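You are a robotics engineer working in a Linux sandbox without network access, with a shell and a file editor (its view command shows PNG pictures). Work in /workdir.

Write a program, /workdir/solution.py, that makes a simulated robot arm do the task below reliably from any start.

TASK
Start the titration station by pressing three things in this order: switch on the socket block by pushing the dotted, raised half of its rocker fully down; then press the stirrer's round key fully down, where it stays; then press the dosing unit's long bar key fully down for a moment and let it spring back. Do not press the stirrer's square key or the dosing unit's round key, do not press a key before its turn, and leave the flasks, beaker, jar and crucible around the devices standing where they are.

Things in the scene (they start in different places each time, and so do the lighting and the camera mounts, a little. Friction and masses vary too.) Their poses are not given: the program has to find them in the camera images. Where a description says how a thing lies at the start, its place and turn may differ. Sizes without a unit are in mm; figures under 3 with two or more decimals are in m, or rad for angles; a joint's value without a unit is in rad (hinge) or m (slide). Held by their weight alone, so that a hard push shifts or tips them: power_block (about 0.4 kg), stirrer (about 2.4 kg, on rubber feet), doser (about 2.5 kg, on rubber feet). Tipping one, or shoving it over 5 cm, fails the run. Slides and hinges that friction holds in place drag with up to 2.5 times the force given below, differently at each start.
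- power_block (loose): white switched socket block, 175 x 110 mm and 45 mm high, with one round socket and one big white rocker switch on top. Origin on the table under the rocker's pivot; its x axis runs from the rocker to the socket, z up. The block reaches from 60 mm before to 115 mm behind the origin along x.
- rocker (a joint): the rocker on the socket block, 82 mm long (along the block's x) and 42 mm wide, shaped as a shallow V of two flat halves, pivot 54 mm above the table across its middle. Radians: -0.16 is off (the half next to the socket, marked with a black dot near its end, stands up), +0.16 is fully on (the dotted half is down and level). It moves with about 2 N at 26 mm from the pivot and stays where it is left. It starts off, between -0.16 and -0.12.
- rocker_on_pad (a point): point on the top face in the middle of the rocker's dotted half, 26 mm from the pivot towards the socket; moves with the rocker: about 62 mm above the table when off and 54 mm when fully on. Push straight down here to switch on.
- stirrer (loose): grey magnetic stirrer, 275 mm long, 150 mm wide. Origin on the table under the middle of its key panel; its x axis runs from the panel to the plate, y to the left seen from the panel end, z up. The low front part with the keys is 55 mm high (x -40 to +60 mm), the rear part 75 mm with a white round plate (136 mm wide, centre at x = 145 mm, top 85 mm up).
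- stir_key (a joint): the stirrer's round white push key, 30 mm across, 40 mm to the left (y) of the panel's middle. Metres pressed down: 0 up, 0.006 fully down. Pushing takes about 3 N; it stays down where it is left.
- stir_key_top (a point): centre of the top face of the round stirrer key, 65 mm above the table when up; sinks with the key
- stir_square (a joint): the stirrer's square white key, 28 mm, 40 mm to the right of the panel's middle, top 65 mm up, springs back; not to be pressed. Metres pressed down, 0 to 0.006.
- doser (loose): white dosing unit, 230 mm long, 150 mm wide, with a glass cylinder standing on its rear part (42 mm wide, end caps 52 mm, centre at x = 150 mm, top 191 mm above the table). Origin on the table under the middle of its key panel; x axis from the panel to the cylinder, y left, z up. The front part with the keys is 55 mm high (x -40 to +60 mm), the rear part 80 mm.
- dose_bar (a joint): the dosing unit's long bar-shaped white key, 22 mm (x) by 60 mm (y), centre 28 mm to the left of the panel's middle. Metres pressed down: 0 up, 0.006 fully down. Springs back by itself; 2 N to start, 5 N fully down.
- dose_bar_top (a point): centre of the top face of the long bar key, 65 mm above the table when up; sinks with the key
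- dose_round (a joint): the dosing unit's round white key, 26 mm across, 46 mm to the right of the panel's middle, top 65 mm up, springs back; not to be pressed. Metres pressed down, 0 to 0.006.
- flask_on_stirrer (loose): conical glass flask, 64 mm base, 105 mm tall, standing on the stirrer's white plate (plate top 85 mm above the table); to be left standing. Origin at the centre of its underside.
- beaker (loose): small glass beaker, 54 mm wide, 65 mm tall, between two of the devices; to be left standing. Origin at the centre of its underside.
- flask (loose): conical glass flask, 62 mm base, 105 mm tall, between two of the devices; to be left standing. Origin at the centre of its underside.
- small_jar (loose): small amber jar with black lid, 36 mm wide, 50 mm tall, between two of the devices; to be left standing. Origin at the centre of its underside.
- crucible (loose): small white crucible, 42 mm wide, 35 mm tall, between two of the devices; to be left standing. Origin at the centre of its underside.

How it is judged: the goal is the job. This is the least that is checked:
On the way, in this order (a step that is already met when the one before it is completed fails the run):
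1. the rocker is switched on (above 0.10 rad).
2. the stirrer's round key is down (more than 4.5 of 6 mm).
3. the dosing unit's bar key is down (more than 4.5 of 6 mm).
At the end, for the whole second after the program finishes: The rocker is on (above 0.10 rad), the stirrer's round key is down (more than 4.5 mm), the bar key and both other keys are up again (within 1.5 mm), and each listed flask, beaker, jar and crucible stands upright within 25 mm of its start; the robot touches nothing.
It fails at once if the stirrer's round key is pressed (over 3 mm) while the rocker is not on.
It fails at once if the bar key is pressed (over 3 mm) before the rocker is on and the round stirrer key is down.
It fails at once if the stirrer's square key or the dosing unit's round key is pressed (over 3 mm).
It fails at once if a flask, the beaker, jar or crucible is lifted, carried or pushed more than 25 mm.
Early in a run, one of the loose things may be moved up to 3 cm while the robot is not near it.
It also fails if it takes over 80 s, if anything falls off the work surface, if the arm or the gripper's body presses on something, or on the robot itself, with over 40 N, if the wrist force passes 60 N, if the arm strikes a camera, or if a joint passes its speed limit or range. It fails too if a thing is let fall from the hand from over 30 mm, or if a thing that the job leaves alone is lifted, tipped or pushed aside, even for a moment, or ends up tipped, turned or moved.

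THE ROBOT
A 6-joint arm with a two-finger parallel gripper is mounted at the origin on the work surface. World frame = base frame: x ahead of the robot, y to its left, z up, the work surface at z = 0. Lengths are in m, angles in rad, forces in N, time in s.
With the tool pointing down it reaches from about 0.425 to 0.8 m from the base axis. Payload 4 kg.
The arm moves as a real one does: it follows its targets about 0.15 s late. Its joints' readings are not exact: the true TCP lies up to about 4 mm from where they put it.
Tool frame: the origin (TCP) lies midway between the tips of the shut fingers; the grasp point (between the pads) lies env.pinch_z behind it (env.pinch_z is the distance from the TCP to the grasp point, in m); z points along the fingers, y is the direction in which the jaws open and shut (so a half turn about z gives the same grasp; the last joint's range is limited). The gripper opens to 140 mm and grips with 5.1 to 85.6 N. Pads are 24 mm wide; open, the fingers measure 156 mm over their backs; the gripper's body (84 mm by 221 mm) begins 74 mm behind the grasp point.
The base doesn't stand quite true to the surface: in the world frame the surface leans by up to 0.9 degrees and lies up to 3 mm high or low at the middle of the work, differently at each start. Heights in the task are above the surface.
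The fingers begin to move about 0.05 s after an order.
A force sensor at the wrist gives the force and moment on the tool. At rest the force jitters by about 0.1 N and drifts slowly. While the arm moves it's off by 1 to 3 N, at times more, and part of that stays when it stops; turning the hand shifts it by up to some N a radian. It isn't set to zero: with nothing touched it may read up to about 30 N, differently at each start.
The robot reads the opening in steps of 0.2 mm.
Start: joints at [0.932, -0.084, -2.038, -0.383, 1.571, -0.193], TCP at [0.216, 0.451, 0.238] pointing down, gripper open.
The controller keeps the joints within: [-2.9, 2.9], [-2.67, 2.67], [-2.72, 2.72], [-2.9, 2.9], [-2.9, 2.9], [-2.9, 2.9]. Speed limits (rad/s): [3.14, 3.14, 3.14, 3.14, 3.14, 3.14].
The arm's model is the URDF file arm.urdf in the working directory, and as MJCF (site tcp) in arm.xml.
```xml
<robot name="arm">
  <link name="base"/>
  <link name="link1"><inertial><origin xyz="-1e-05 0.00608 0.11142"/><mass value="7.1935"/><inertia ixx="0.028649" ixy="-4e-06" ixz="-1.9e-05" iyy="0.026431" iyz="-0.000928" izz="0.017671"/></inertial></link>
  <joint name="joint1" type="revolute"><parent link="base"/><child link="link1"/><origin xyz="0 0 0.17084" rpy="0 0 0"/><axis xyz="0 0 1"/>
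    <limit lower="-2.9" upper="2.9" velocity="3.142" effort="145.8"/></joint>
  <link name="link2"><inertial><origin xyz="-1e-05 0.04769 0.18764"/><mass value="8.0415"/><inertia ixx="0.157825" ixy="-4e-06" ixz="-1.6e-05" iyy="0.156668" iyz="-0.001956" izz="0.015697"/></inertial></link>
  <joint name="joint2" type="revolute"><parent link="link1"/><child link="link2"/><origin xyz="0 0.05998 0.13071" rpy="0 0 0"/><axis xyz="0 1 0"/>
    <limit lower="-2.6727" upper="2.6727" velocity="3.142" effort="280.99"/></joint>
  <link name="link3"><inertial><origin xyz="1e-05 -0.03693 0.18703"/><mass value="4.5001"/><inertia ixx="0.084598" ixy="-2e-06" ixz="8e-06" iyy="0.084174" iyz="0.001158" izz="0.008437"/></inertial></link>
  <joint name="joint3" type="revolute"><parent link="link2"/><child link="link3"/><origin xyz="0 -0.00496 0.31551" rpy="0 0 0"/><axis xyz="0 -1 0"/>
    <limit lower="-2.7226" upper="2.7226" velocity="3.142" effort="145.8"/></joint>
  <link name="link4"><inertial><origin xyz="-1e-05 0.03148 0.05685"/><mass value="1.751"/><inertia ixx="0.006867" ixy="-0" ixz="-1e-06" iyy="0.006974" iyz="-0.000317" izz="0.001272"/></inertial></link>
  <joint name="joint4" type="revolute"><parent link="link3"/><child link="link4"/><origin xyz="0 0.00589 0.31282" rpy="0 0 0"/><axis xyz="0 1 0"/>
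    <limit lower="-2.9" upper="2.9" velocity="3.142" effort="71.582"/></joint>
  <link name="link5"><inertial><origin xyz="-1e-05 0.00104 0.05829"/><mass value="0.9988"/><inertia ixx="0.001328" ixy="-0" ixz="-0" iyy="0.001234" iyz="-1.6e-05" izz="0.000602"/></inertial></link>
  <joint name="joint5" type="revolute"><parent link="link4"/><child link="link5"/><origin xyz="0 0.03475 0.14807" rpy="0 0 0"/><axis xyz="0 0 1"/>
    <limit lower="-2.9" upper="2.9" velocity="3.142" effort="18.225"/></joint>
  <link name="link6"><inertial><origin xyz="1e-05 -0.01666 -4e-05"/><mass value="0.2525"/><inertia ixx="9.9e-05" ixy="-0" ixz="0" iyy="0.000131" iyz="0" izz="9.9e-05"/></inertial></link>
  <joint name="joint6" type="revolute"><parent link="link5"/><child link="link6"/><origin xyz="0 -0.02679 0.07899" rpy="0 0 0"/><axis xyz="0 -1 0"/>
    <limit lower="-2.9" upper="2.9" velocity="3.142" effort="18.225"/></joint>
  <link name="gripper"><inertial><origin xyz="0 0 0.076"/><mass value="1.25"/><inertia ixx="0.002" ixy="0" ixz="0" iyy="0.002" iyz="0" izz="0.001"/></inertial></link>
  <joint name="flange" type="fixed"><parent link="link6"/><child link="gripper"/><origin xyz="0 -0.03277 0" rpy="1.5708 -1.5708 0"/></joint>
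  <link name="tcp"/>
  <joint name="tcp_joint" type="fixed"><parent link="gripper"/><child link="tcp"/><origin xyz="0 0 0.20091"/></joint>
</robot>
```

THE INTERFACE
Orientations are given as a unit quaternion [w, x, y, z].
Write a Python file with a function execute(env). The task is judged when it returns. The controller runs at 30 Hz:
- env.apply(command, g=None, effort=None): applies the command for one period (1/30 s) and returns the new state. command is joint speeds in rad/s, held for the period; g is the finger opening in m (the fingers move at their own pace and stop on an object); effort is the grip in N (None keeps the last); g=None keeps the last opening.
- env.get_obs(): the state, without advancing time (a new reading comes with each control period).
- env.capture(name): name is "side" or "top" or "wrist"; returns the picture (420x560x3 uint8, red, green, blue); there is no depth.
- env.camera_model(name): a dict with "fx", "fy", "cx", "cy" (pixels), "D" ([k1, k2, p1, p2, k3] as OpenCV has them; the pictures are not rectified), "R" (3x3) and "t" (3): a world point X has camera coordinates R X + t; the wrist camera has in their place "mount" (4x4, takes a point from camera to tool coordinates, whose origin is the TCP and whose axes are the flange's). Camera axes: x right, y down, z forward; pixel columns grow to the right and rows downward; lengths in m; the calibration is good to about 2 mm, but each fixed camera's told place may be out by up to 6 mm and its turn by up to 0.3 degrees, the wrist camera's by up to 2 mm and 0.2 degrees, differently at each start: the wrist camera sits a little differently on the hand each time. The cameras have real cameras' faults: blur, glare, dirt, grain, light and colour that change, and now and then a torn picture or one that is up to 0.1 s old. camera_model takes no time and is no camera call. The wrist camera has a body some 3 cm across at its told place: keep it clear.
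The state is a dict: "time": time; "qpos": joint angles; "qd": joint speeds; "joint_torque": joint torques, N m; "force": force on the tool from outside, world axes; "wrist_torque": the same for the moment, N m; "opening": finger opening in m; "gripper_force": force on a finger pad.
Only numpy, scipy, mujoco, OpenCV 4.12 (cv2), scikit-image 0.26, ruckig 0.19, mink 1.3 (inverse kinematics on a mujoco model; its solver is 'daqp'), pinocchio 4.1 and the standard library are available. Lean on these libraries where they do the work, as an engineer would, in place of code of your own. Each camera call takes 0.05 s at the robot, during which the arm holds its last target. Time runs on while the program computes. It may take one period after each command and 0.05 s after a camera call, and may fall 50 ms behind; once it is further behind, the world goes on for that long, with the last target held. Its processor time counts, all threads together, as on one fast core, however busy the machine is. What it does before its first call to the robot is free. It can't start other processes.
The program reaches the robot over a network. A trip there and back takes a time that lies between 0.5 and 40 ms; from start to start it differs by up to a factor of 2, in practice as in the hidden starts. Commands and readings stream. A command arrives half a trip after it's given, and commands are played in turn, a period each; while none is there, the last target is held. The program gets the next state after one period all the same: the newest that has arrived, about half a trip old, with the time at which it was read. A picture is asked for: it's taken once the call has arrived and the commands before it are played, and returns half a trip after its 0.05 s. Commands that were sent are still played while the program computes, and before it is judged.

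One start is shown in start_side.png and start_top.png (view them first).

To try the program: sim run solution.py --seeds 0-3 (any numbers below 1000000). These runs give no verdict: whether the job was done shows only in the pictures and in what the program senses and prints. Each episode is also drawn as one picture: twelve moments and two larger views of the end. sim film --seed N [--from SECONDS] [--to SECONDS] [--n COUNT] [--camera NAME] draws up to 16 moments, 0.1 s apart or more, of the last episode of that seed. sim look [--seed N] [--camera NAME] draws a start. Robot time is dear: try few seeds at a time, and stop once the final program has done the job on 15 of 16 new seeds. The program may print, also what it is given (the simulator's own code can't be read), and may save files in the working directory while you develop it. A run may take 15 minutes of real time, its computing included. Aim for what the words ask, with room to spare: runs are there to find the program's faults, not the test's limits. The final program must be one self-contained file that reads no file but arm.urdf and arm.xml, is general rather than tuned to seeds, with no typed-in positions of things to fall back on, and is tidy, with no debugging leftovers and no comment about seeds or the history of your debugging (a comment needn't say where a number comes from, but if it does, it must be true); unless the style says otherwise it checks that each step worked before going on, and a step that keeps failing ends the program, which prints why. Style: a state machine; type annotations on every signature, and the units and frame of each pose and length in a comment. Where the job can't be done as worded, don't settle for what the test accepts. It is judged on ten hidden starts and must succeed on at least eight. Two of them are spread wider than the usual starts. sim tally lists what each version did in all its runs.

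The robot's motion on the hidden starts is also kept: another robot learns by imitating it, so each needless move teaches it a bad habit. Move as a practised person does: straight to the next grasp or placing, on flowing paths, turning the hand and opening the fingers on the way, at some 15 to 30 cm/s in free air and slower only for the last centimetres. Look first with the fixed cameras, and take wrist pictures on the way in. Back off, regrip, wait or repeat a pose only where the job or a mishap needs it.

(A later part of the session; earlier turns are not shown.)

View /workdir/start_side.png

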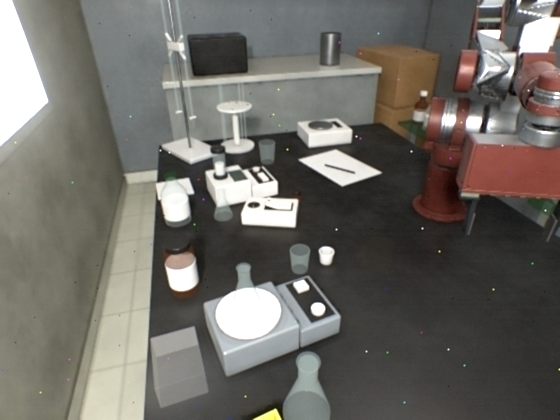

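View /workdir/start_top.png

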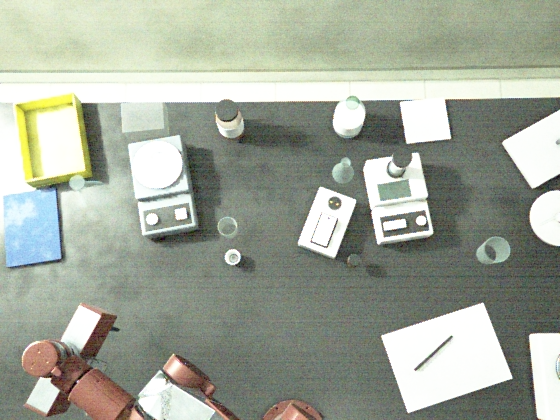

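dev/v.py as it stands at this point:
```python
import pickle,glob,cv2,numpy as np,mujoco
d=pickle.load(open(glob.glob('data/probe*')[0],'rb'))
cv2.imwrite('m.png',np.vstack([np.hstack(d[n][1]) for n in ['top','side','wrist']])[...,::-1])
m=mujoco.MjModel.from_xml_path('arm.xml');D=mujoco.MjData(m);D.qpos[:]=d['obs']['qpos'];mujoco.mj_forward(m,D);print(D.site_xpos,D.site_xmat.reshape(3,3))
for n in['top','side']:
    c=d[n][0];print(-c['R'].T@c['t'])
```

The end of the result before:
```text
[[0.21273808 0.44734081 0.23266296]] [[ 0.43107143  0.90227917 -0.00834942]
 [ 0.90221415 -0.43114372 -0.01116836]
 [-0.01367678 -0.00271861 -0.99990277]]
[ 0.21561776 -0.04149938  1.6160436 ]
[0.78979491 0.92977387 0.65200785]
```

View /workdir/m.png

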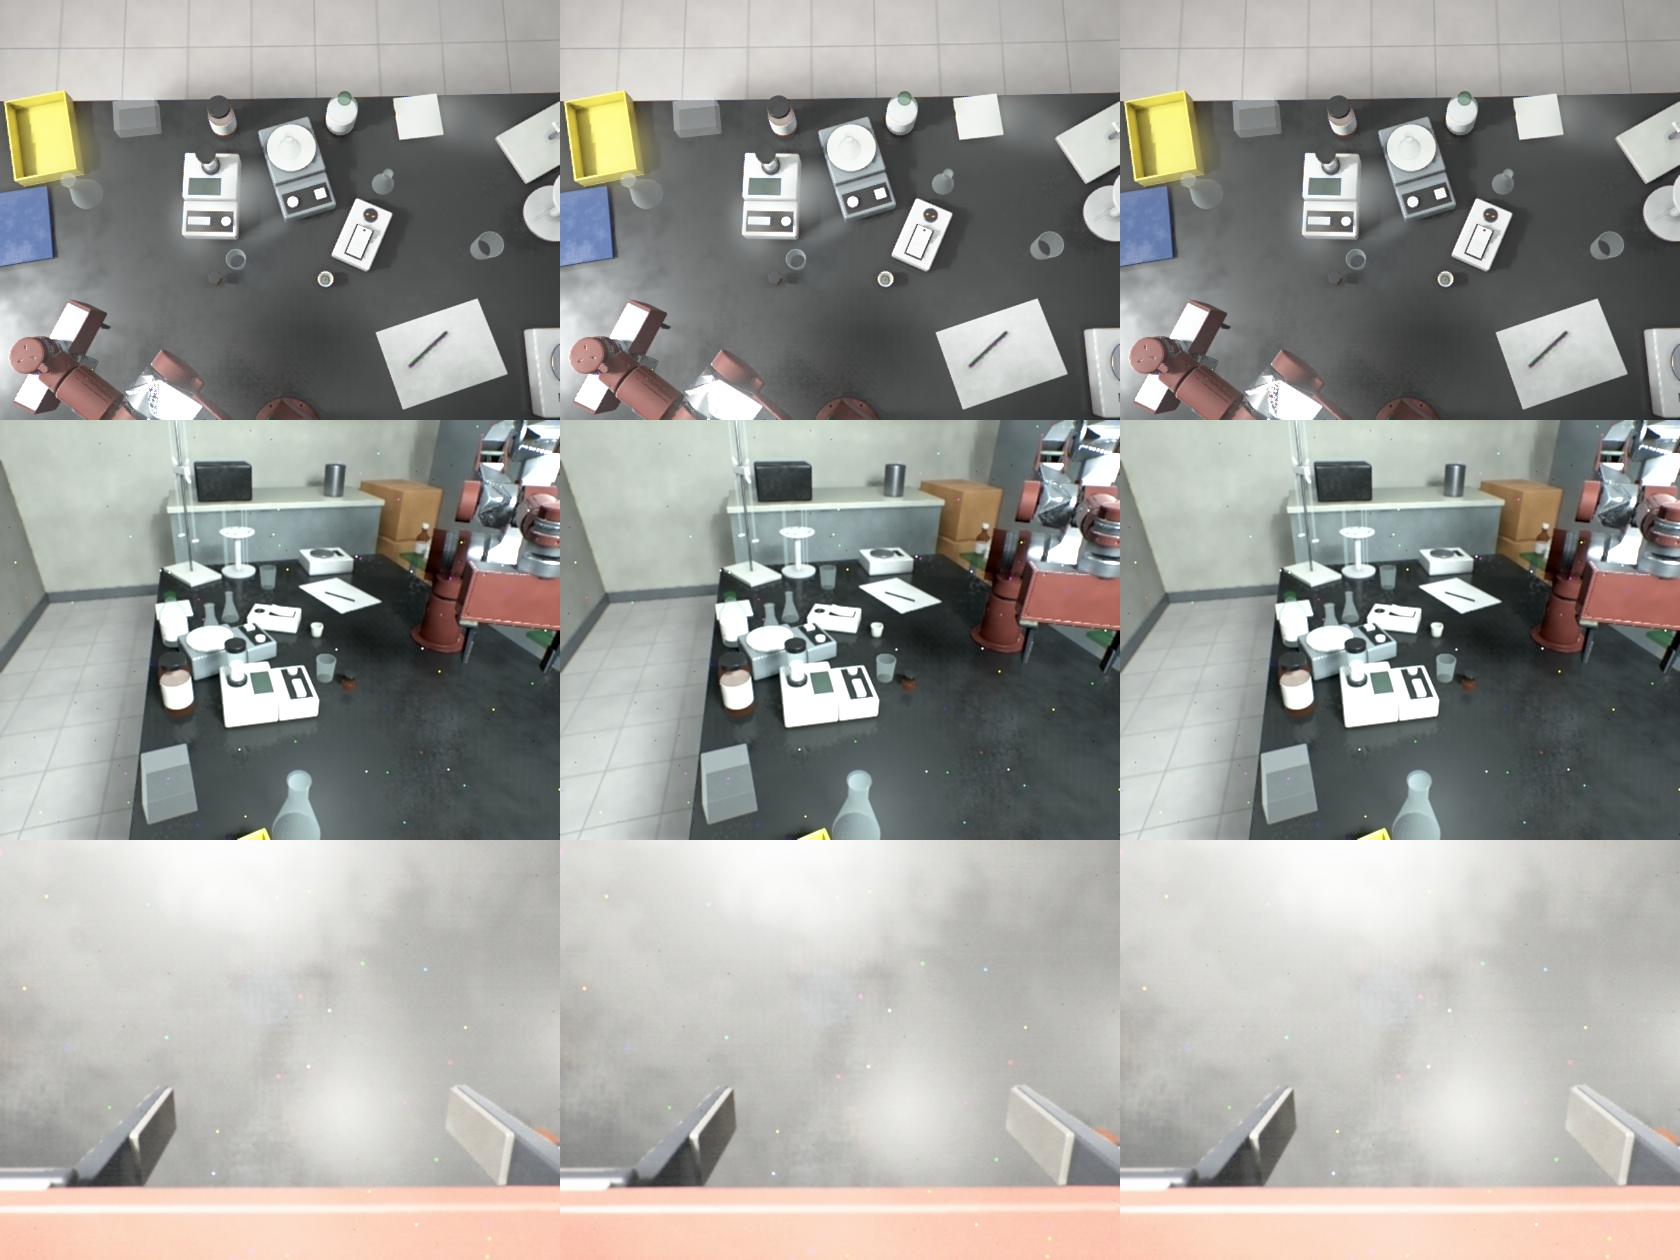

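```bash
cd /workdir; cat > dev/v.py <<'E'
import pickle,glob,cv2,numpy as np
d=pickle.load(open(glob.glob('data/probe*')[0],'rb'))
c,I=d['top'];I=np.mean(I,0).astype(np.uint8)
K=np.array([[c['fx'],0,c['cx']],[0,c['fy'],c['cy']],[0,0,1]])
r=0.0005
xs=0.9-np.arange(1000)*r; ys=0.35-np.arange(1400)*r
X,Y=np.meshgrid(xs,ys,indexing='ij')
P=np.stack([X,Y,0*X+0.056],-1).reshape(-1,3)
uv=cv2.projectPoints(P,cv2.Rodrigues(c['R'])[0],c['t'],K,c['D'])[0].reshape(1000,1400,2).astype(np.float32)
cv2.imwrite('m.png',cv2.remap(I,uv,None,cv2.INTER_CUBIC)[...,::-1])
E
python dev/v.py
```

View /workdir/m.png

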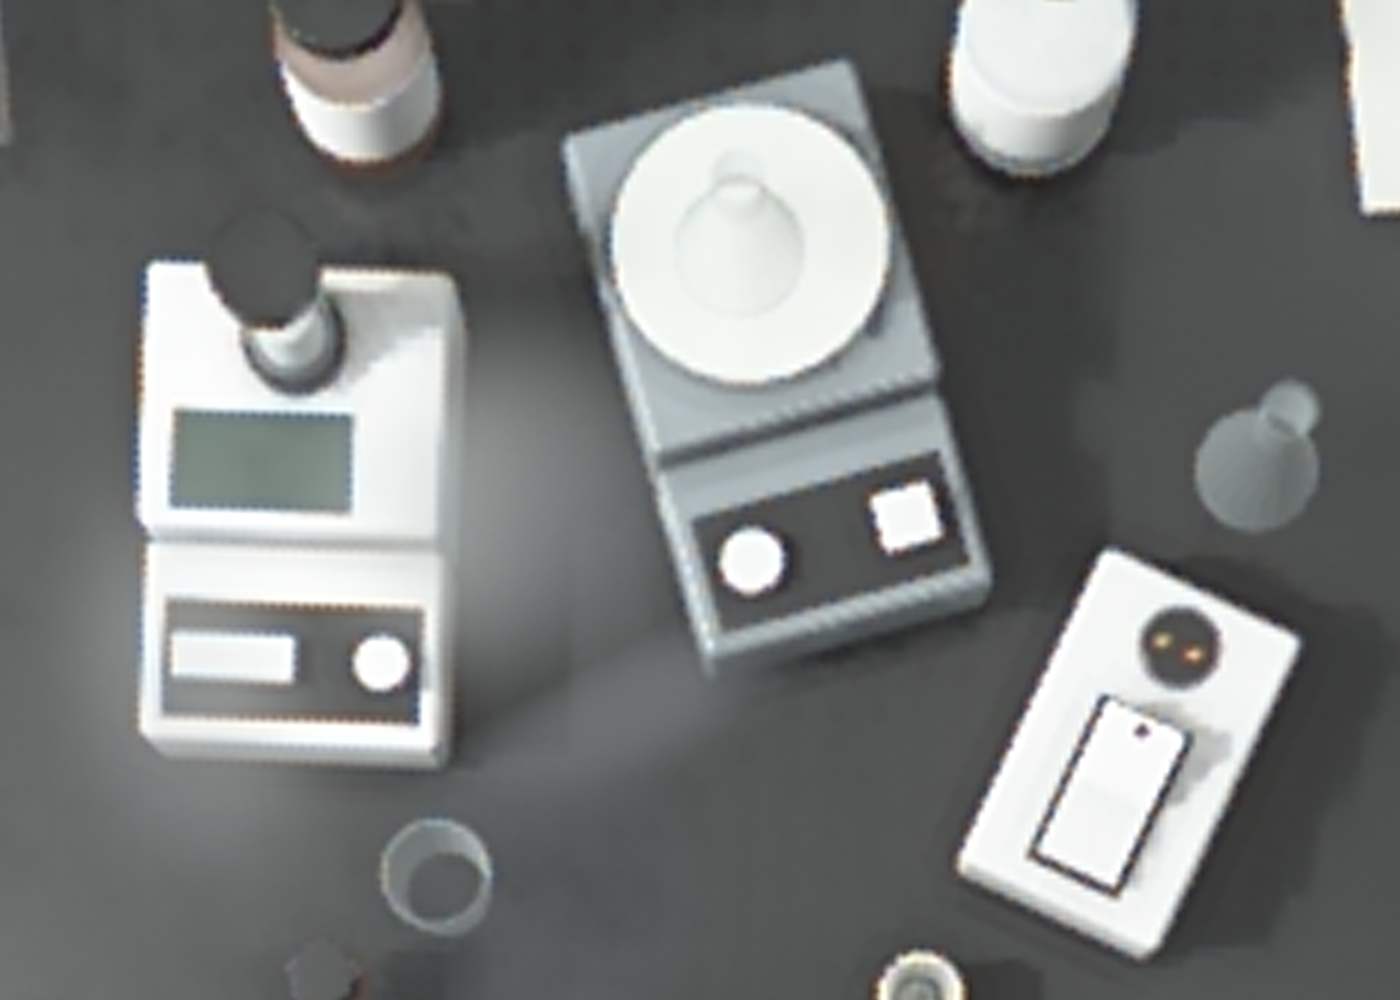

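```bash
cd /workdir; cat > dev/probe2.py <<'E'
import numpy as np, pickle, time, mujoco
from scipy.spatial.transform import Rotation as Rot
m=mujoco.MjModel.from_xml_path('arm.xml');D=mujoco.MjData(m)
def fk(q):
    D.qpos[:]=q;mujoco.mj_kinematics(m,D);mujoco.mj_comPos(m,D);return D.site_xpos[0].copy(),D.site_xmat[0].reshape(3,3).copy()
def ik(q,p,yaw):
    c,s=np.cos(yaw),np.sin(yaw);R=np.array([[c,s,0],[s,-c,0],[0,0,-1]]);q=q.copy()
    for i in range(5):
        a,b=fk(q);J=np.zeros((6,6));mujoco.mj_jacSite(m,D,J[:3],J[3:],0)
        q+=np.linalg.solve(J,np.r_[p-a,Rot.from_matrix(R@b.T).as_rotvec()])
    return q
def execute(env):
    o=env.get_obs();S=dict(q=o['qpos'].copy(),o=o);log=[];pics=[]
    cams={n:env.camera_model(n) for n in['top','side','wrist']}
    p,R=fk(S['q']);S['p']=np.r_[p,np.arctan2(R[1,0],R[0,0])]
    def step(P,tag=''):
        q=ik(S['q'],P[:3],P[3]);o=env.apply((q-S['q'])*30,g=0.0);S.update(q=q,o=o,p=P.copy())
        log.append(dict(o,cmd=P.copy(),qc=q,tcp=fk(o['qpos'])[0],tag=tag))
    def go(P,T,w=8):
        A=S['p'].copy();n=int(T*30)
        for i in range(1,n+1):
            s=i/n;step(A+(np.array(P)-A)*s**3*(10-15*s+6*s*s))
        for i in range(w):step(S['p'])
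    def pic(tag):
        pics.append((tag,env.capture('wrist'),env.get_obs()))
    for name,x,y,yaw,k in[('block',.5025,-.205,-25,(.026,0)),('stirrer',.6285,-.065,15.5,(0,.04)),('doser',.569,.204,-1,(0,.028))]:
        a=np.radians(yaw);c,s=np.cos(a),np.sin(a);x,y=x+c*k[0]-s*k[1],y+s*k[0]+c*k[1]
        go([x,y,.24,a],3 if name=='block' else 1.3,12);pic(name)
        go([x,y,.16,a],.7,12);pic(name)
        go([x,y,.11,a],.6,12);pic(name)
        go([x,y,.08,a],.5,10);pic(name)
        f0=S['o']['force'].copy()
        while S['o']['force'][2]-f0[2]<12 and S['p'][2]>.04: step(S['p']-[0,0,.0004,0],name)
        for i in range(12):step(S['p'],name)
        pics.append((name+'side',env.capture('side'),env.get_obs()))
        for i in range(20):step(S['p']+[0,0,.001,0],name)
        go([x,y,.11,a],.5,10);pic(name)
        go([x,y,.24,a],.9,0)
    pickle.dump((cams,log,pics),open('data/p2.pkl','wb'))
E
sim run dev/probe2.py --seeds 0; python -c "
import pickle,cv2,numpy as np
cams,log,pics=pickle.load(open('data/p2.pkl','rb'))
I=[p[1] for p in pics]
cv2.imwrite('m.png',np.hstack([np.vstack([I[i+j] for j in (0,1,2,3,5)]) for i in (0,6,12)])[...,::-1])
np.set_printoptions(precision=2,suppress=True,linewidth=150)
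for l in log:
  if l['tag']: print(l['tag'],round(l['time'],2),l['cmd'][2].round(4)*1e3,(l['tcp']-[*l['cmd'][:2],0])*1e3,l['force'])
"; python -c "import matplotlib"
```

View /workdir/m.png

```text
seed 0: ran (32.72 s)
  peaks (forces smoothed over 0.04 s; joint_speed as a share of its limit): {'wrist_N': 27.95, 'joint_speed': 0.37}
seed 0 drawn, picture: /workdir/pics/film_2_0.png
1 run
block 6.58 79.60000000000001 [ 5.22 -3.36 85.52] [  4.47   7.25 -13.18]
block 6.61 79.2 [ 5.17 -3.33 85.43] [  4.69   7.51 -13.3 ]
block 6.64 78.8 [ 5.17 -3.34 85.32] [  4.72   7.2  -12.81]
block 6.67 78.39999999999999 [ 5.19 -3.33 85.14] [  4.6    7.38 -12.69]
block 6.71 78.0 [ 5.17 -3.34 84.85] [  4.69   7.44 -12.95]
block 6.74 77.60000000000001 [ 5.14 -3.32 84.46] [  4.55   7.4  -12.94]
block 6.78 77.2 [ 5.07 -3.27 83.99] [  4.44   7.1  -13.13]
block 6.81 76.8 [ 5.02 -3.25 83.53] [  4.62   6.96 -13.27]
block 6.84 76.39999999999999 [ 4.98 -3.22 83.08] [  4.5    7.33 -13.13]
block 6.88 76.0 [ 4.94 -3.2  82.62] [  4.49   7.21 -12.98]
block 6.91 75.6 [ 4.95 -3.21 82.23] [  4.11   7.64 -12.95]
block 6.94 75.2 [ 4.95 -3.2  81.82] [  4.44   7.49 -12.99]
block 6.97 74.80000000000001 [ 4.95 -3.21 81.41] [  4.48   7.41 -12.92]
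block 7.01 74.39999999999999 [ 4.95 -3.21 81.01] [  4.45   7.09 -12.88]
block 7.04 74.0 [ 4.97 -3.21 80.62] [  4.5    7.28 -12.97]
block 7.08 73.6 [ 4.96 -3.23 80.21] [  4.48   7.31 -12.98]
block 7.11 73.2 [ 4.98 -3.23 79.83] [  4.21   7.63 -13.04]
block 7.14 72.8 [ 4.98 -3.22 79.42] [  4.51   7.45 -12.58]
block 7.17 72.4 [ 4.98 -3.21 79.02] [  4.28   7.67 -13.07]
block 7.21 72.0 [ 4.98 -3.23 78.61] [  4.34   7.41 -12.99]
block 7.24 71.6 [ 4.99 -3.23 78.24] [  4.85   7.6  -13.38]
block 7.28 71.2 [ 4.98 -3.22 77.81] [  4.71   7.34 -13.47]
block 7.31 70.8 [ 5.   -3.23 77.43] [  4.88   7.29 -13.23]
block 7.34 70.4 [ 5.   -3.22 77.02] [  4.94   6.94 -13.17]
block 7.38 70.0 [ 4.99 -3.23 76.62] [  5.12   7.27 -13.2 ]
block 7.41 69.6 [ 5.   -3.24 76.22] [  4.34   7.25 -12.95]
block 7.44 69.2 [ 5.   -3.22 75.81] [  4.36   7.41 -13.33]
block 7.47 68.8 [ 4.99 -3.22 75.4 ] [  4.71   7.32 -13.34]
block 7.51 68.4 [ 4.99 -3.24 75.  ] [  4.54   7.52 -13.32]
block 7.54 68.0 [ 5.   -3.24 74.6 ] [  4.93   7.9  -13.06]
block 7.58 67.6 [ 5.   -3.24 74.2 ] [  4.87   7.5  -13.31]
block 7.61 67.2 [ 5.01 -3.24 73.8 ] [  4.74   7.36 -13.29]
block 7.64 66.8 [ 5.02 -3.21 73.38] [  4.77   7.38 -13.17]
block 7.67 66.4 [ 5.04 -3.2  73.  ] [  4.5    7.42 -13.12]
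block 7.71 66.0 [ 5.04 -3.18 72.59] [  4.57   7.57 -13.14]
block 7.74 65.60000000000001 [ 5.04 -3.18 72.19] [  4.6    7.58 -13.08]
block 7.78 65.19999999999999 [ 5.04 -3.18 71.79] [  4.71   7.55 -13.17]
block 7.81 64.8 [ 5.04 -3.17 71.38] [  4.93   7.42 -13.39]
block 7.84 64.4 [ 5.05 -3.17 70.97] [  4.92   7.37 -12.97]
block 7.88 64.0 [ 5.05 -3.16 70.57] [  4.85   7.7  -13.13]
block 7.91 63.6 [ 5.04 -3.18 70.16] [  4.62   7.59 -12.89]
block 7.94 63.2 [ 5.06 -3.18 69.77] [  4.62   7.55 -12.9 ]
block 7.97 62.8 [ 5.06 -3.19 69.37] [  4.33   7.12 -13.21]
block 8.01 62.4 [ 5.07 -3.19 68.98] [  4.47   7.09 -12.98]
block 8.04 62.0 [ 5.06 -3.18 68.56] [  4.46   7.5  -13.15]
block 8.07 61.6 [ 5.08 -3.19 68.18] [  4.55   7.95 -12.1 ]
block 8.11 61.199999999999996 [ 5.2  -3.27 67.98] [  3.63   7.97 -10.96]
block 8.14 60.8 [ 5.34 -3.33 67.73] [  3.5    7.77 -10.51]
block 8.18 60.400000000000006 [ 5.4  -3.36 67.41] [  3.91   8.   -10.75]
block 8.21 60.0 [ 5.46 -3.38 67.06] [  3.91   7.82 -10.43]
block 8.24 59.6 [ 5.53 -3.41 66.73] [  4.32   7.53 -10.33]
block 8.28 59.2 [ 5.58 -3.44 66.37] [  4.84   7.45 -10.69]
block 8.31 58.8 [ 5.63 -3.47 66.01] [  4.72   7.1  -10.34]
block 8.34 58.4 [ 5.72 -3.51 65.69] [ 4.91  7.02 -9.77]
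block 8.38 58.0 [ 5.75 -3.51 65.29] [  5.52   6.67 -10.71]
block 8.41 57.6 [ 5.82 -3.54 64.95] [  5.64   6.61 -10.13]
block 8.44 57.2 [ 5.87 -3.55 64.58] [  5.61   6.73 -10.12]
block 8.47 56.800000000000004 [ 5.83 -3.56 64.16] [ 5.8   6.57 -9.85]
block 8.51 56.4 [ 5.72 -3.51 63.62] [  5.9    7.24 -10.39]
block 8.54 56.0 [ 5.6  -3.45 63.09] [  6.06   6.79 -10.42]
block 8.57 55.599999999999994 [ 5.47 -3.39 62.54] [  5.88   6.46 -10.77]
block 8.61 55.199999999999996 [ 5.38 -3.33 62.02] [  5.71   6.21 -10.82]
block 8.64 54.800000000000004 [ 5.31 -3.29 61.53] [  5.56   6.1  -10.68]
block 8.68 54.4 [ 5.28 -3.28 61.08] [  5.76   6.37 -10.85]
block 8.71 54.0 [ 5.25 -3.26 60.65] [  5.88   6.21 -10.29]
block 8.74 53.6 [ 5.24 -3.25 60.23] [  5.97   6.51 -10.38]
block 8.78 53.199999999999996 [ 5.22 -3.24 59.79] [  6.67   6.53 -10.73]
block 8.81 52.8 [ 5.21 -3.22 59.38] [  5.96   6.6  -10.68]
block 8.84 52.400000000000006 [ 5.18 -3.22 58.95] [  5.75   6.71 -10.66]
block 8.88 52.0 [ 5.18 -3.18 58.52] [  5.74   6.48 -11.05]
block 8.91 51.6 [ 5.18 -3.19 58.12] [  5.73   6.39 -10.48]
block 8.94 51.2 [ 5.16 -3.18 57.7 ] [  5.68   6.43 -10.72]
block 8.97 50.8 [ 5.16 -3.19 57.3 ] [  5.82   6.03 -10.35]
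block 9.01 50.4 [ 5.17 -3.19 56.9 ] [  5.71   6.54 -10.08]
block 9.04 50.0 [ 5.17 -3.22 56.54] [ 4.73  6.87 -9.09]
block 9.07 49.6 [ 5.24 -3.27 56.31] [ 1.64  8.43 -3.93]
block 9.11 49.2 [ 5.47 -3.39 56.3 ] [ 1.67  8.11 -4.35]
block 9.14 48.800000000000004 [ 5.77 -3.56 56.27] [ 2.04  8.8  -1.84]
block 9.18 48.4 [ 6.   -3.7  56.24] [ 1.44  8.88 -0.65]
block 9.21 48.4 [ 6.26 -3.87 56.19] [0.95 8.49 0.44]
block 9.24 48.4 [ 6.48 -4.01 56.16] [0.85 9.18 2.06]
block 9.28 48.4 [ 6.69 -4.13 56.15] [0.89 9.49 3.59]
block 9.31 48.4 [ 6.82 -4.21 56.13] [0.83 8.98 3.8 ]
block 9.34 48.4 [ 6.89 -4.25 56.12] [0.79 9.52 4.21]
block 9.38 48.4 [ 6.95 -4.3  56.12] [0.85 9.5  4.41]
block 9.41 48.4 [ 6.99 -4.33 56.13] [0.54 9.59 4.55]
block 9.44 48.4 [ 6.98 -4.34 56.1 ] [0.46 9.51 4.83]
block 9.47 48.4 [ 7.01 -4.33 56.1 ] [0.78 9.53 4.5 ]
block 9.51 48.4 [ 7.01 -4.32 56.1 ] [0.68 9.57 4.27]
block 9.54 48.4 [ 7.02 -4.35 56.1 ] [0.7  9.48 4.27]
block 9.57 48.4 [ 7.04 -4.34 56.12] [0.71 9.38 4.35]
block 9.66 49.4 [ 7.02 -4.34 56.1 ] [0.56 9.27 4.44]
block 9.69 50.4 [ 7.03 -4.34 56.11] [0.74 9.71 4.46]
block 9.72 51.4 [ 7.01 -4.35 56.12] [1.01 9.15 3.68]
block 9.76 52.400000000000006 [ 6.97 -4.29 56.2 ] [ 5.32  6.77 -1.45]
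block 9.79 53.400000000000006 [ 6.75 -4.19 56.3 ] [ 7.39  6.09 -5.56]
block 9.82 54.4 [ 6.13 -3.92 56.31] [ 6.73  6.   -6.74]
block 9.86 55.4 [ 5.57 -3.57 56.39] [ 5.54  6.03 -9.47]
block 9.89 56.4 [ 4.97 -3.09 56.45] [  5.     6.44 -11.76]
block 9.93 57.4 [ 4.26 -2.69 56.53] [  4.76   7.3  -13.53]
block 9.96 58.4 [ 3.75 -2.34 56.87] [  3.99   7.22 -13.97]
block 9.99 59.4 [ 3.64 -2.25 57.75] [  3.86   7.92 -14.08]
block 10.03 60.400000000000006 [ 3.83 -2.38 59.07] [  4.41   8.   -14.35]
block 10.06 61.400000000000006 [ 4.   -2.52 60.44] [  5.07   8.03 -12.77]
block 10.09 62.4 [ 4.06 -2.55 61.65] [  4.75   7.32 -12.82]
block 10.12 63.4 [ 4.06 -2.53 62.71] [  4.81   7.88 -13.67]
block 10.16 64.4 [ 4.1  -2.51 63.83] [  4.49   7.99 -13.63]
block 10.19 65.4 [ 4.23 -2.63 65.05] [  4.59   7.99 -12.99]
block 10.22 66.4 [ 4.36 -2.76 66.26] [  3.88   7.61 -12.99]
block 10.26 67.4 [ 4.51 -2.84 67.47] [  3.91   7.33 -13.49]
block 10.29 68.4 [ 4.62 -2.87 68.61] [  4.63   6.78 -13.03]
stirrer 16.95 79.60000000000001 [ 5.88 -1.19 85.71] [  4.54   7.51 -13.11]
stirrer 16.98 79.2 [ 5.86 -1.18 85.63] [  4.7    7.78 -12.88]
stirrer 17.02 78.8 [ 5.91 -1.18 85.57] [  4.57   7.75 -13.03]
stirrer 17.05 78.39999999999999 [ 5.94 -1.17 85.41] [  4.65   7.41 -12.81]
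stirrer 17.08 78.0 [ 5.95 -1.19 85.13] [  4.68   7.55 -12.43]
stirrer 17.12 77.60000000000001 [ 5.86 -1.18 84.69] [  4.61   7.84 -12.54]
stirrer 17.15 77.2 [ 5.79 -1.16 84.22] [  4.1    7.65 -12.84]
stirrer 17.18 76.8 [ 5.68 -1.14 83.7 ] [  4.19   7.74 -13.12]
stirrer 17.22 76.39999999999999 [ 5.64 -1.14 83.26] [  4.5   7.6 -13.4]
stirrer 17.25 76.0 [ 5.61 -1.13 82.8 ] [  3.98   7.69 -13.05]
stirrer 17.28 75.6 [ 5.6  -1.13 82.39] [  4.49   7.81 -13.05]
stirrer 17.32 75.2 [ 5.61 -1.14 82.  ] [  4.54   7.47 -13.18]
stirrer 17.35 74.80000000000001 [ 5.62 -1.14 81.61] [  4.57   7.47 -13.42]
stirrer 17.38 74.39999999999999 [ 5.65 -1.13 81.22] [  4.72   7.29 -13.21]
stirrer 17.42 74.0 [ 5.63 -1.13 80.8 ] [  4.33   7.41 -13.6 ]
stirrer 17.45 73.6 [ 5.63 -1.13 80.41] [  4.26   7.41 -13.16]
stirrer 17.48 73.2 [ 5.63 -1.14 80.  ] [  4.54   7.49 -13.63]
stirrer 17.52 72.8 [ 5.63 -1.15 79.61] [  4.4    7.66 -13.48]
stirrer 17.55 72.4 [ 5.65 -1.13 79.22] [  4.55   7.69 -13.65]
stirrer 17.58 72.0 [ 5.64 -1.14 78.8 ] [  4.3    7.61 -13.38]
stirrer 17.62 71.6 [ 5.64 -1.14 78.41] [  4.49   7.73 -13.54]
stirrer 17.65 71.2 [ 5.64 -1.15 78.  ] [  4.37   7.59 -13.7 ]
stirrer 17.68 70.8 [ 5.65 -1.13 77.61] [  3.83   7.82 -13.26]
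stirrer 17.72 70.4 [ 5.65 -1.14 77.2 ] [  3.76   8.25 -13.35]
stirrer 17.75 70.0 [ 5.66 -1.13 76.81] [  4.23   7.74 -13.29]
stirrer 17.78 69.6 [ 5.67 -1.16 76.42] [  4.25   7.69 -13.09]
stirrer 17.82 69.2 [ 5.67 -1.14 76.01] [  4.23   7.58 -12.98]
stirrer 17.85 68.8 [ 5.67 -1.16 75.62] [  4.42   8.11 -13.52]
stirrer 17.88 68.4 [ 5.68 -1.13 75.21] [  4.41   7.96 -13.19]
stirrer 17.92 68.0 [ 5.67 -1.13 74.79] [  4.54   8.06 -13.06]
stirrer 17.95 67.6 [ 5.65 -1.14 74.37] [  4.4    8.21 -12.84]
stirrer 17.98 67.2 [ 5.67 -1.15 74.  ] [  4.15   7.93 -13.05]
stirrer 18.02 66.8 [ 5.68 -1.14 73.6 ] [  4.09   7.84 -13.27]
stirrer 18.05 66.4 [ 5.67 -1.15 73.18] [  4.61   7.67 -12.77]
stirrer 18.08 66.0 [ 5.68 -1.15 72.77] [  4.82   7.87 -13.17]
stirrer 18.12 65.60000000000001 [ 5.69 -1.15 72.4 ] [  4.76   7.91 -13.  ]
stirrer 18.15 65.19999999999999 [ 5.68 -1.14 71.98] [  4.54   7.65 -13.05]
stirrer 18.18 64.8 [ 5.68 -1.14 71.58] [  4.5    7.37 -13.37]
stirrer 18.22 64.4 [ 5.69 -1.15 71.18] [  4.34   7.26 -13.09]
stirrer 18.25 64.0 [ 5.69 -1.14 70.78] [  4.02   7.31 -13.07]
stirrer 18.28 63.6 [ 5.69 -1.15 70.37] [  4.9    7.59 -13.28]
stirrer 18.32 63.2 [ 5.69 -1.13 69.97] [  4.64   7.38 -13.  ]
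stirrer 18.35 62.8 [ 5.7  -1.14 69.56] [  4.65   7.43 -13.03]
stirrer 18.38 62.4 [ 5.76 -1.15 69.29] [ 2.36  8.35 -9.46]
stirrer 18.42 62.0 [ 5.85 -1.16 69.13] [ 0.88  7.96 -9.12]
stirrer 18.45 61.6 [ 5.86 -1.15 68.75] [ 1.02  7.73 -9.36]
stirrer 18.48 61.199999999999996 [ 5.83 -1.15 68.28] [ 1.71  7.74 -9.8 ]
stirrer 18.52 60.8 [ 5.84 -1.14 67.88] [ 1.59  8.03 -9.42]
stirrer 18.55 60.400000000000006 [ 5.84 -1.15 67.47] [ 1.59  8.1  -9.11]
stirrer 18.58 60.0 [ 5.84 -1.14 67.03] [ 1.67  7.98 -9.19]
stirrer 18.62 59.6 [ 5.84 -1.16 66.59] [ 1.52  8.34 -9.31]
stirrer 18.65 59.2 [ 5.84 -1.14 66.18] [  1.81   8.44 -10.02]
stirrer 18.68 58.8 [ 5.83 -1.15 65.75] [ 1.62  8.27 -9.52]
stirrer 18.72 58.4 [ 5.84 -1.13 65.33] [ 1.76  8.16 -9.41]
stirrer 18.75 58.0 [ 5.82 -1.15 64.9 ] [ 1.87  8.06 -9.49]
stirrer 18.78 57.6 [ 5.82 -1.13 64.48] [ 1.99  8.41 -9.32]
stirrer 18.82 57.2 [ 5.84 -1.11 64.08] [ 1.84  8.76 -9.51]
stirrer 18.85 56.800000000000004 [ 5.83 -1.12 63.67] [ 1.93  8.25 -9.58]
stirrer 18.88 56.4 [ 5.87 -1.12 63.29] [ 0.18  8.72 -5.09]
stirrer 18.92 56.0 [ 5.95 -1.13 63.26] [-4.08  9.03 -3.24]
stirrer 18.95 55.599999999999994 [ 6.05 -1.12 63.18] [-8.66  9.48  3.2 ]
stirrer 18.98 55.599999999999994 [ 6.11 -1.15 63.13] [-12.07   9.68   6.07]
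stirrer 19.02 55.599999999999994 [ 6.26 -1.18 63.1 ] [-12.23   9.41   7.21]
stirrer 19.05 55.599999999999994 [ 6.57 -1.2  63.11] [-10.01   9.3    6.64]
stirrer 19.08 55.599999999999994 [ 6.68 -1.23 63.09] [-11.53   9.96   7.95]
stirrer 19.12 55.599999999999994 [ 6.74 -1.22 63.09] [-11.95   9.93   8.83]
stirrer 19.15 55.599999999999994 [ 6.81 -1.23 63.09] [-11.19   9.56   8.26]
stirrer 19.18 55.599999999999994 [ 6.85 -1.24 63.1 ] [-12.07   9.74   8.93]
stirrer 19.22 55.599999999999994 [ 6.87 -1.24 63.1 ] [-11.76  10.19   8.61]
stirrer 19.25 55.599999999999994 [ 6.89 -1.25 63.11] [-11.7    9.9    8.57]
stirrer 19.28 55.599999999999994 [ 6.88 -1.23 63.09] [-12.12   9.9    8.7 ]
stirrer 19.32 55.599999999999994 [ 6.89 -1.24 63.1 ] [-11.99  10.04   8.66]
stirrer 19.35 55.599999999999994 [ 6.88 -1.26 63.09] [-12.02   9.97   8.67]
stirrer 19.43 56.599999999999994 [ 6.89 -1.25 63.08] [-12.17  10.17   9.02]
stirrer 19.47 57.6 [ 6.88 -1.26 63.09] [-12.36   9.92   8.83]
stirrer 19.5 58.6 [ 6.88 -1.25 63.09] [-11.8    9.85   8.43]
stirrer 19.53 59.6 [ 6.82 -1.24 63.14] [-7.74  9.27  4.  ]
stirrer 19.57 60.6 [ 6.69 -1.22 63.23] [-0.87  8.28 -2.48]
stirrer 19.6 61.6 [ 6.52 -1.22 63.4 ] [  6.28   7.89 -10.15]
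stirrer 19.63 62.6 [ 6.01 -1.23 63.45] [  5.79   8.02 -12.  ]
stirrer 19.67 63.6 [ 5.29 -1.1  63.47] [  4.19   7.9  -13.55]
stirrer 19.7 64.60000000000001 [ 4.78 -0.87 63.75] [  4.5    7.69 -14.15]
stirrer 19.73 65.60000000000001 [ 4.55 -0.76 64.52] [  4.04   7.94 -13.3 ]
stirrer 19.77 66.60000000000001 [ 4.65 -0.85 65.71] [  4.59   7.56 -13.14]
stirrer 19.8 67.6 [ 4.85 -0.98 67.06] [  4.22   7.99 -13.15]
stirrer 19.83 68.6 [ 5.06 -1.01 68.41] [  4.16   7.39 -13.5 ]
stirrer 19.87 69.6 [ 5.21 -0.98 69.67] [  4.08   6.88 -13.48]
stirrer 19.9 70.6 [ 5.31 -0.94 70.89] [  3.74   7.58 -13.08]
stirrer 19.93 71.6 [ 5.38 -0.99 72.04] [  4.41   7.81 -13.25]
stirrer 19.97 72.6 [ 5.41 -1.05 73.14] [  4.65   7.12 -12.78]
stirrer 20.0 73.6 [ 5.42 -1.09 74.2 ] [  4.7    7.77 -13.22]
stirrer 20.03 74.6 [ 5.46 -1.04 75.28] [  4.52   7.55 -13.29]
stirrer 20.07 75.6 [ 5.46 -1.01 76.32] [  4.88   7.76 -13.68]
doser 26.72 79.60000000000001 [ 5.86  1.39 85.71] [  4.53   7.46 -13.09]
doser 26.75 79.2 [ 5.84  1.39 85.65] [  4.4    7.36 -13.11]
doser 26.78 78.8 [ 5.87  1.41 85.56] [  4.56   7.1  -12.9 ]
doser 26.82 78.39999999999999 [ 5.9   1.42 85.41] [  4.44   7.33 -12.82]
doser 26.85 78.0 [ 5.89  1.41 85.11] [  3.86   7.53 -12.87]
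doser 26.88 77.60000000000001 [ 5.84  1.37 84.69] [  4.13   7.5  -13.01]
doser 26.92 77.2 [ 5.75  1.37 84.22] [  4.51   7.63 -13.21]
doser 26.95 76.8 [ 5.66  1.34 83.72] [  4.3    7.37 -13.2 ]
doser 26.98 76.39999999999999 [ 5.59  1.35 83.23] [  4.06   7.16 -13.19]
doser 27.02 76.0 [ 5.57  1.32 82.8 ] [  4.71   7.2  -12.76]
doser 27.05 75.6 [ 5.57  1.32 82.39] [  4.35   7.38 -13.02]
doser 27.08 75.2 [ 5.59  1.32 82.  ] [  4.76   7.29 -13.11]
doser 27.12 74.80000000000001 [ 5.59  1.32 81.59] [  4.93   7.81 -13.53]
doser 27.15 74.39999999999999 [ 5.6   1.33 81.2 ] [  4.77   7.37 -13.  ]
doser 27.18 74.0 [ 5.61  1.32 80.81] [  4.56   7.47 -12.87]
doser 27.22 73.6 [ 5.6   1.33 80.4 ] [  4.49   7.6  -13.16]
doser 27.25 73.2 [ 5.61  1.34 80.02] [  4.82   7.32 -13.44]
doser 27.28 72.8 [ 5.61  1.34 79.6 ] [  4.79   7.65 -13.31]
doser 27.32 72.4 [ 5.61  1.33 79.2 ] [  4.8    7.82 -13.38]
doser 27.35 72.0 [ 5.6   1.34 78.79] [  4.77   7.55 -13.42]
doser 27.38 71.6 [ 5.61  1.34 78.39] [  4.52   7.61 -13.27]
doser 27.42 71.2 [ 5.62  1.33 78.  ] [  4.6    7.6  -12.81]
doser 27.45 70.8 [ 5.62  1.35 77.6 ] [  4.64   7.51 -12.77]
doser 27.48 70.4 [ 5.61  1.33 77.18] [  4.41   7.77 -12.64]
doser 27.52 70.0 [ 5.62  1.35 76.8 ] [  4.87   8.07 -12.69]
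doser 27.55 69.6 [ 5.62  1.35 76.39] [  4.52   7.78 -13.13]
doser 27.58 69.2 [ 5.63  1.34 76.  ] [  4.67   7.76 -12.8 ]
doser 27.62 68.8 [ 5.62  1.34 75.58] [  4.48   7.9  -12.83]
doser 27.65 68.4 [ 5.65  1.35 75.22] [  4.44   7.5  -12.94]
doser 27.68 68.0 [ 5.62  1.34 74.78] [  4.41   7.53 -13.51]
doser 27.72 67.6 [ 5.63  1.35 74.38] [  4.52   7.78 -13.3 ]
doser 27.75 67.2 [ 5.64  1.34 73.99] [  4.36   7.43 -12.9 ]
doser 27.78 66.8 [ 5.64  1.33 73.57] [  4.42   7.93 -12.87]
doser 27.82 66.4 [ 5.65  1.34 73.18] [  4.63   7.62 -12.91]
doser 27.85 66.0 [ 5.65  1.35 72.78] [  4.02   7.58 -12.96]
doser 27.88 65.60000000000001 [ 5.64  1.36 72.37] [  4.43   7.57 -13.25]
doser 27.92 65.19999999999999 [ 5.65  1.35 71.97] [  4.69   7.33 -12.98]
doser 27.95 64.8 [ 5.65  1.35 71.57] [  3.95   7.07 -11.45]
doser 27.98 64.4 [ 5.74  1.37 71.35] [  2.29   6.81 -10.92]
doser 28.02 64.0 [ 5.74  1.38 70.99] [  2.65   7.14 -10.86]
doser 28.05 63.6 [ 5.74  1.39 70.59] [  2.61   6.95 -10.26]
doser 28.08 63.2 [ 5.75  1.39 70.19] [  2.95   6.98 -10.39]
doser 28.12 62.8 [ 5.77  1.39 69.81] [  2.11   7.01 -10.09]
doser 28.15 62.4 [ 5.76  1.41 69.41] [  2.62   6.84 -10.65]
doser 28.18 62.0 [ 5.77  1.41 69.01] [  1.99   6.84 -10.01]
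doser 28.22 61.6 [ 5.76  1.41 68.59] [ 1.57  7.22 -9.72]
doser 28.25 61.199999999999996 [ 5.77  1.41 68.18] [ 1.74  6.61 -9.86]
doser 28.28 60.8 [ 5.75  1.43 67.77] [ 1.22  6.82 -9.09]
doser 28.32 60.400000000000006 [ 5.78  1.42 67.4 ] [ 1.26  7.07 -9.12]
doser 28.35 60.0 [ 5.77  1.42 66.97] [ 1.37  6.69 -8.93]
doser 28.38 59.6 [ 5.79  1.43 66.59] [ 1.57  6.59 -8.5 ]
doser 28.42 59.2 [ 5.79  1.46 66.19] [ 0.69  6.74 -7.9 ]
doser 28.45 58.8 [ 5.79  1.43 65.76] [ 0.72  6.65 -8.22]
doser 28.48 58.4 [ 5.84  1.45 65.44] [-1.91  5.77 -3.23]
doser 28.52 58.0 [ 5.91  1.5  65.41] [-5.75  4.23 -1.02]
doser 28.55 58.0 [ 5.95  1.54 65.25] [-9.41  3.18  4.46]
doser 28.58 58.0 [ 6.01  1.57 65.21] [-11.37   2.66   6.36]
doser 28.62 58.0 [ 6.31  1.7  65.26] [-9.31  3.8   5.35]
doser 28.65 58.0 [ 6.46  1.77 65.24] [-8.87  3.7   6.07]
doser 28.68 58.0 [ 6.49  1.81 65.24] [-10.59   3.54   7.13]
doser 28.72 58.0 [ 6.49  1.79 65.2 ] [-11.1    3.23   8.08]
doser 28.75 58.0 [ 6.51  1.78 65.21] [-11.96   3.07   8.14]
doser 28.78 58.0 [ 6.52  1.8  65.2 ] [-11.98   3.22   8.59]
doser 28.82 58.0 [ 6.5   1.79 65.19] [-11.92   2.86   8.31]
doser 28.85 58.0 [ 6.52  1.8  65.2 ] [-11.83   3.04   8.5 ]
doser 28.88 58.0 [ 6.52  1.78 65.2 ] [-12.17   2.86   8.77]
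doser 28.92 58.0 [ 6.51  1.81 65.19] [-12.36   2.8    8.52]
doser 29.01 59.0 [ 6.52  1.79 65.19] [-12.11   3.29   8.73]
doser 29.04 60.0 [ 6.52  1.8  65.21] [-12.32   3.08   8.65]
doser 29.07 61.0 [ 6.52  1.8  65.21] [-11.66   2.9    8.43]
doser 29.11 62.0 [ 6.46  1.77 65.26] [-8.67  3.97  5.16]
doser 29.14 63.0 [ 6.35  1.71 65.4 ] [-2.02  5.73 -1.79]
doser 29.18 64.0 [ 6.22  1.68 65.61] [ 4.49  7.75 -8.66]
doser 29.21 65.0 [ 6.18  1.64 66.13] [ 6.01  8.14 -9.32]
doser 29.24 66.0 [ 6.19  1.66 67.04] [ 4.92  7.62 -9.19]
doser 29.27 67.0 [ 6.18  1.64 67.93] [ 5.68  7.83 -9.43]
doser 29.31 68.0 [ 6.14  1.62 68.82] [ 6.1   8.32 -9.68]
doser 29.34 69.0 [ 6.13  1.59 69.84] [  6.91   9.16 -10.06]
doser 29.38 70.0 [ 6.01  1.54 70.79] [  6.19   8.15 -10.66]
doser 29.41 71.0 [ 5.77  1.49 71.63] [  5.89   7.52 -10.58]
doser 29.44 72.0 [ 5.12  1.28 72.01] [  4.59   7.64 -12.62]
doser 29.48 73.0 [ 4.42  1.08 72.21] [  4.6    7.67 -14.04]
doser 29.51 74.0 [ 4.13  1.02 72.9 ] [  3.89   8.04 -14.15]
doser 29.54 75.0 [ 4.23  1.08 74.1 ] [  4.06   8.36 -13.83]
doser 29.57 76.0 [ 4.53  1.18 75.51] [  4.     7.72 -13.4 ]
doser 29.61 77.0 [ 4.84  1.22 76.92] [  4.42   8.4  -13.74]
doser 29.64 78.0 [ 5.07  1.23 78.23] [  4.77   7.79 -13.82]
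Traceback (most recent call last):
  File "<string>", line 1, in <module>
    import matplotlib
ModuleNotFoundError: No module named 'matplotlib'
```

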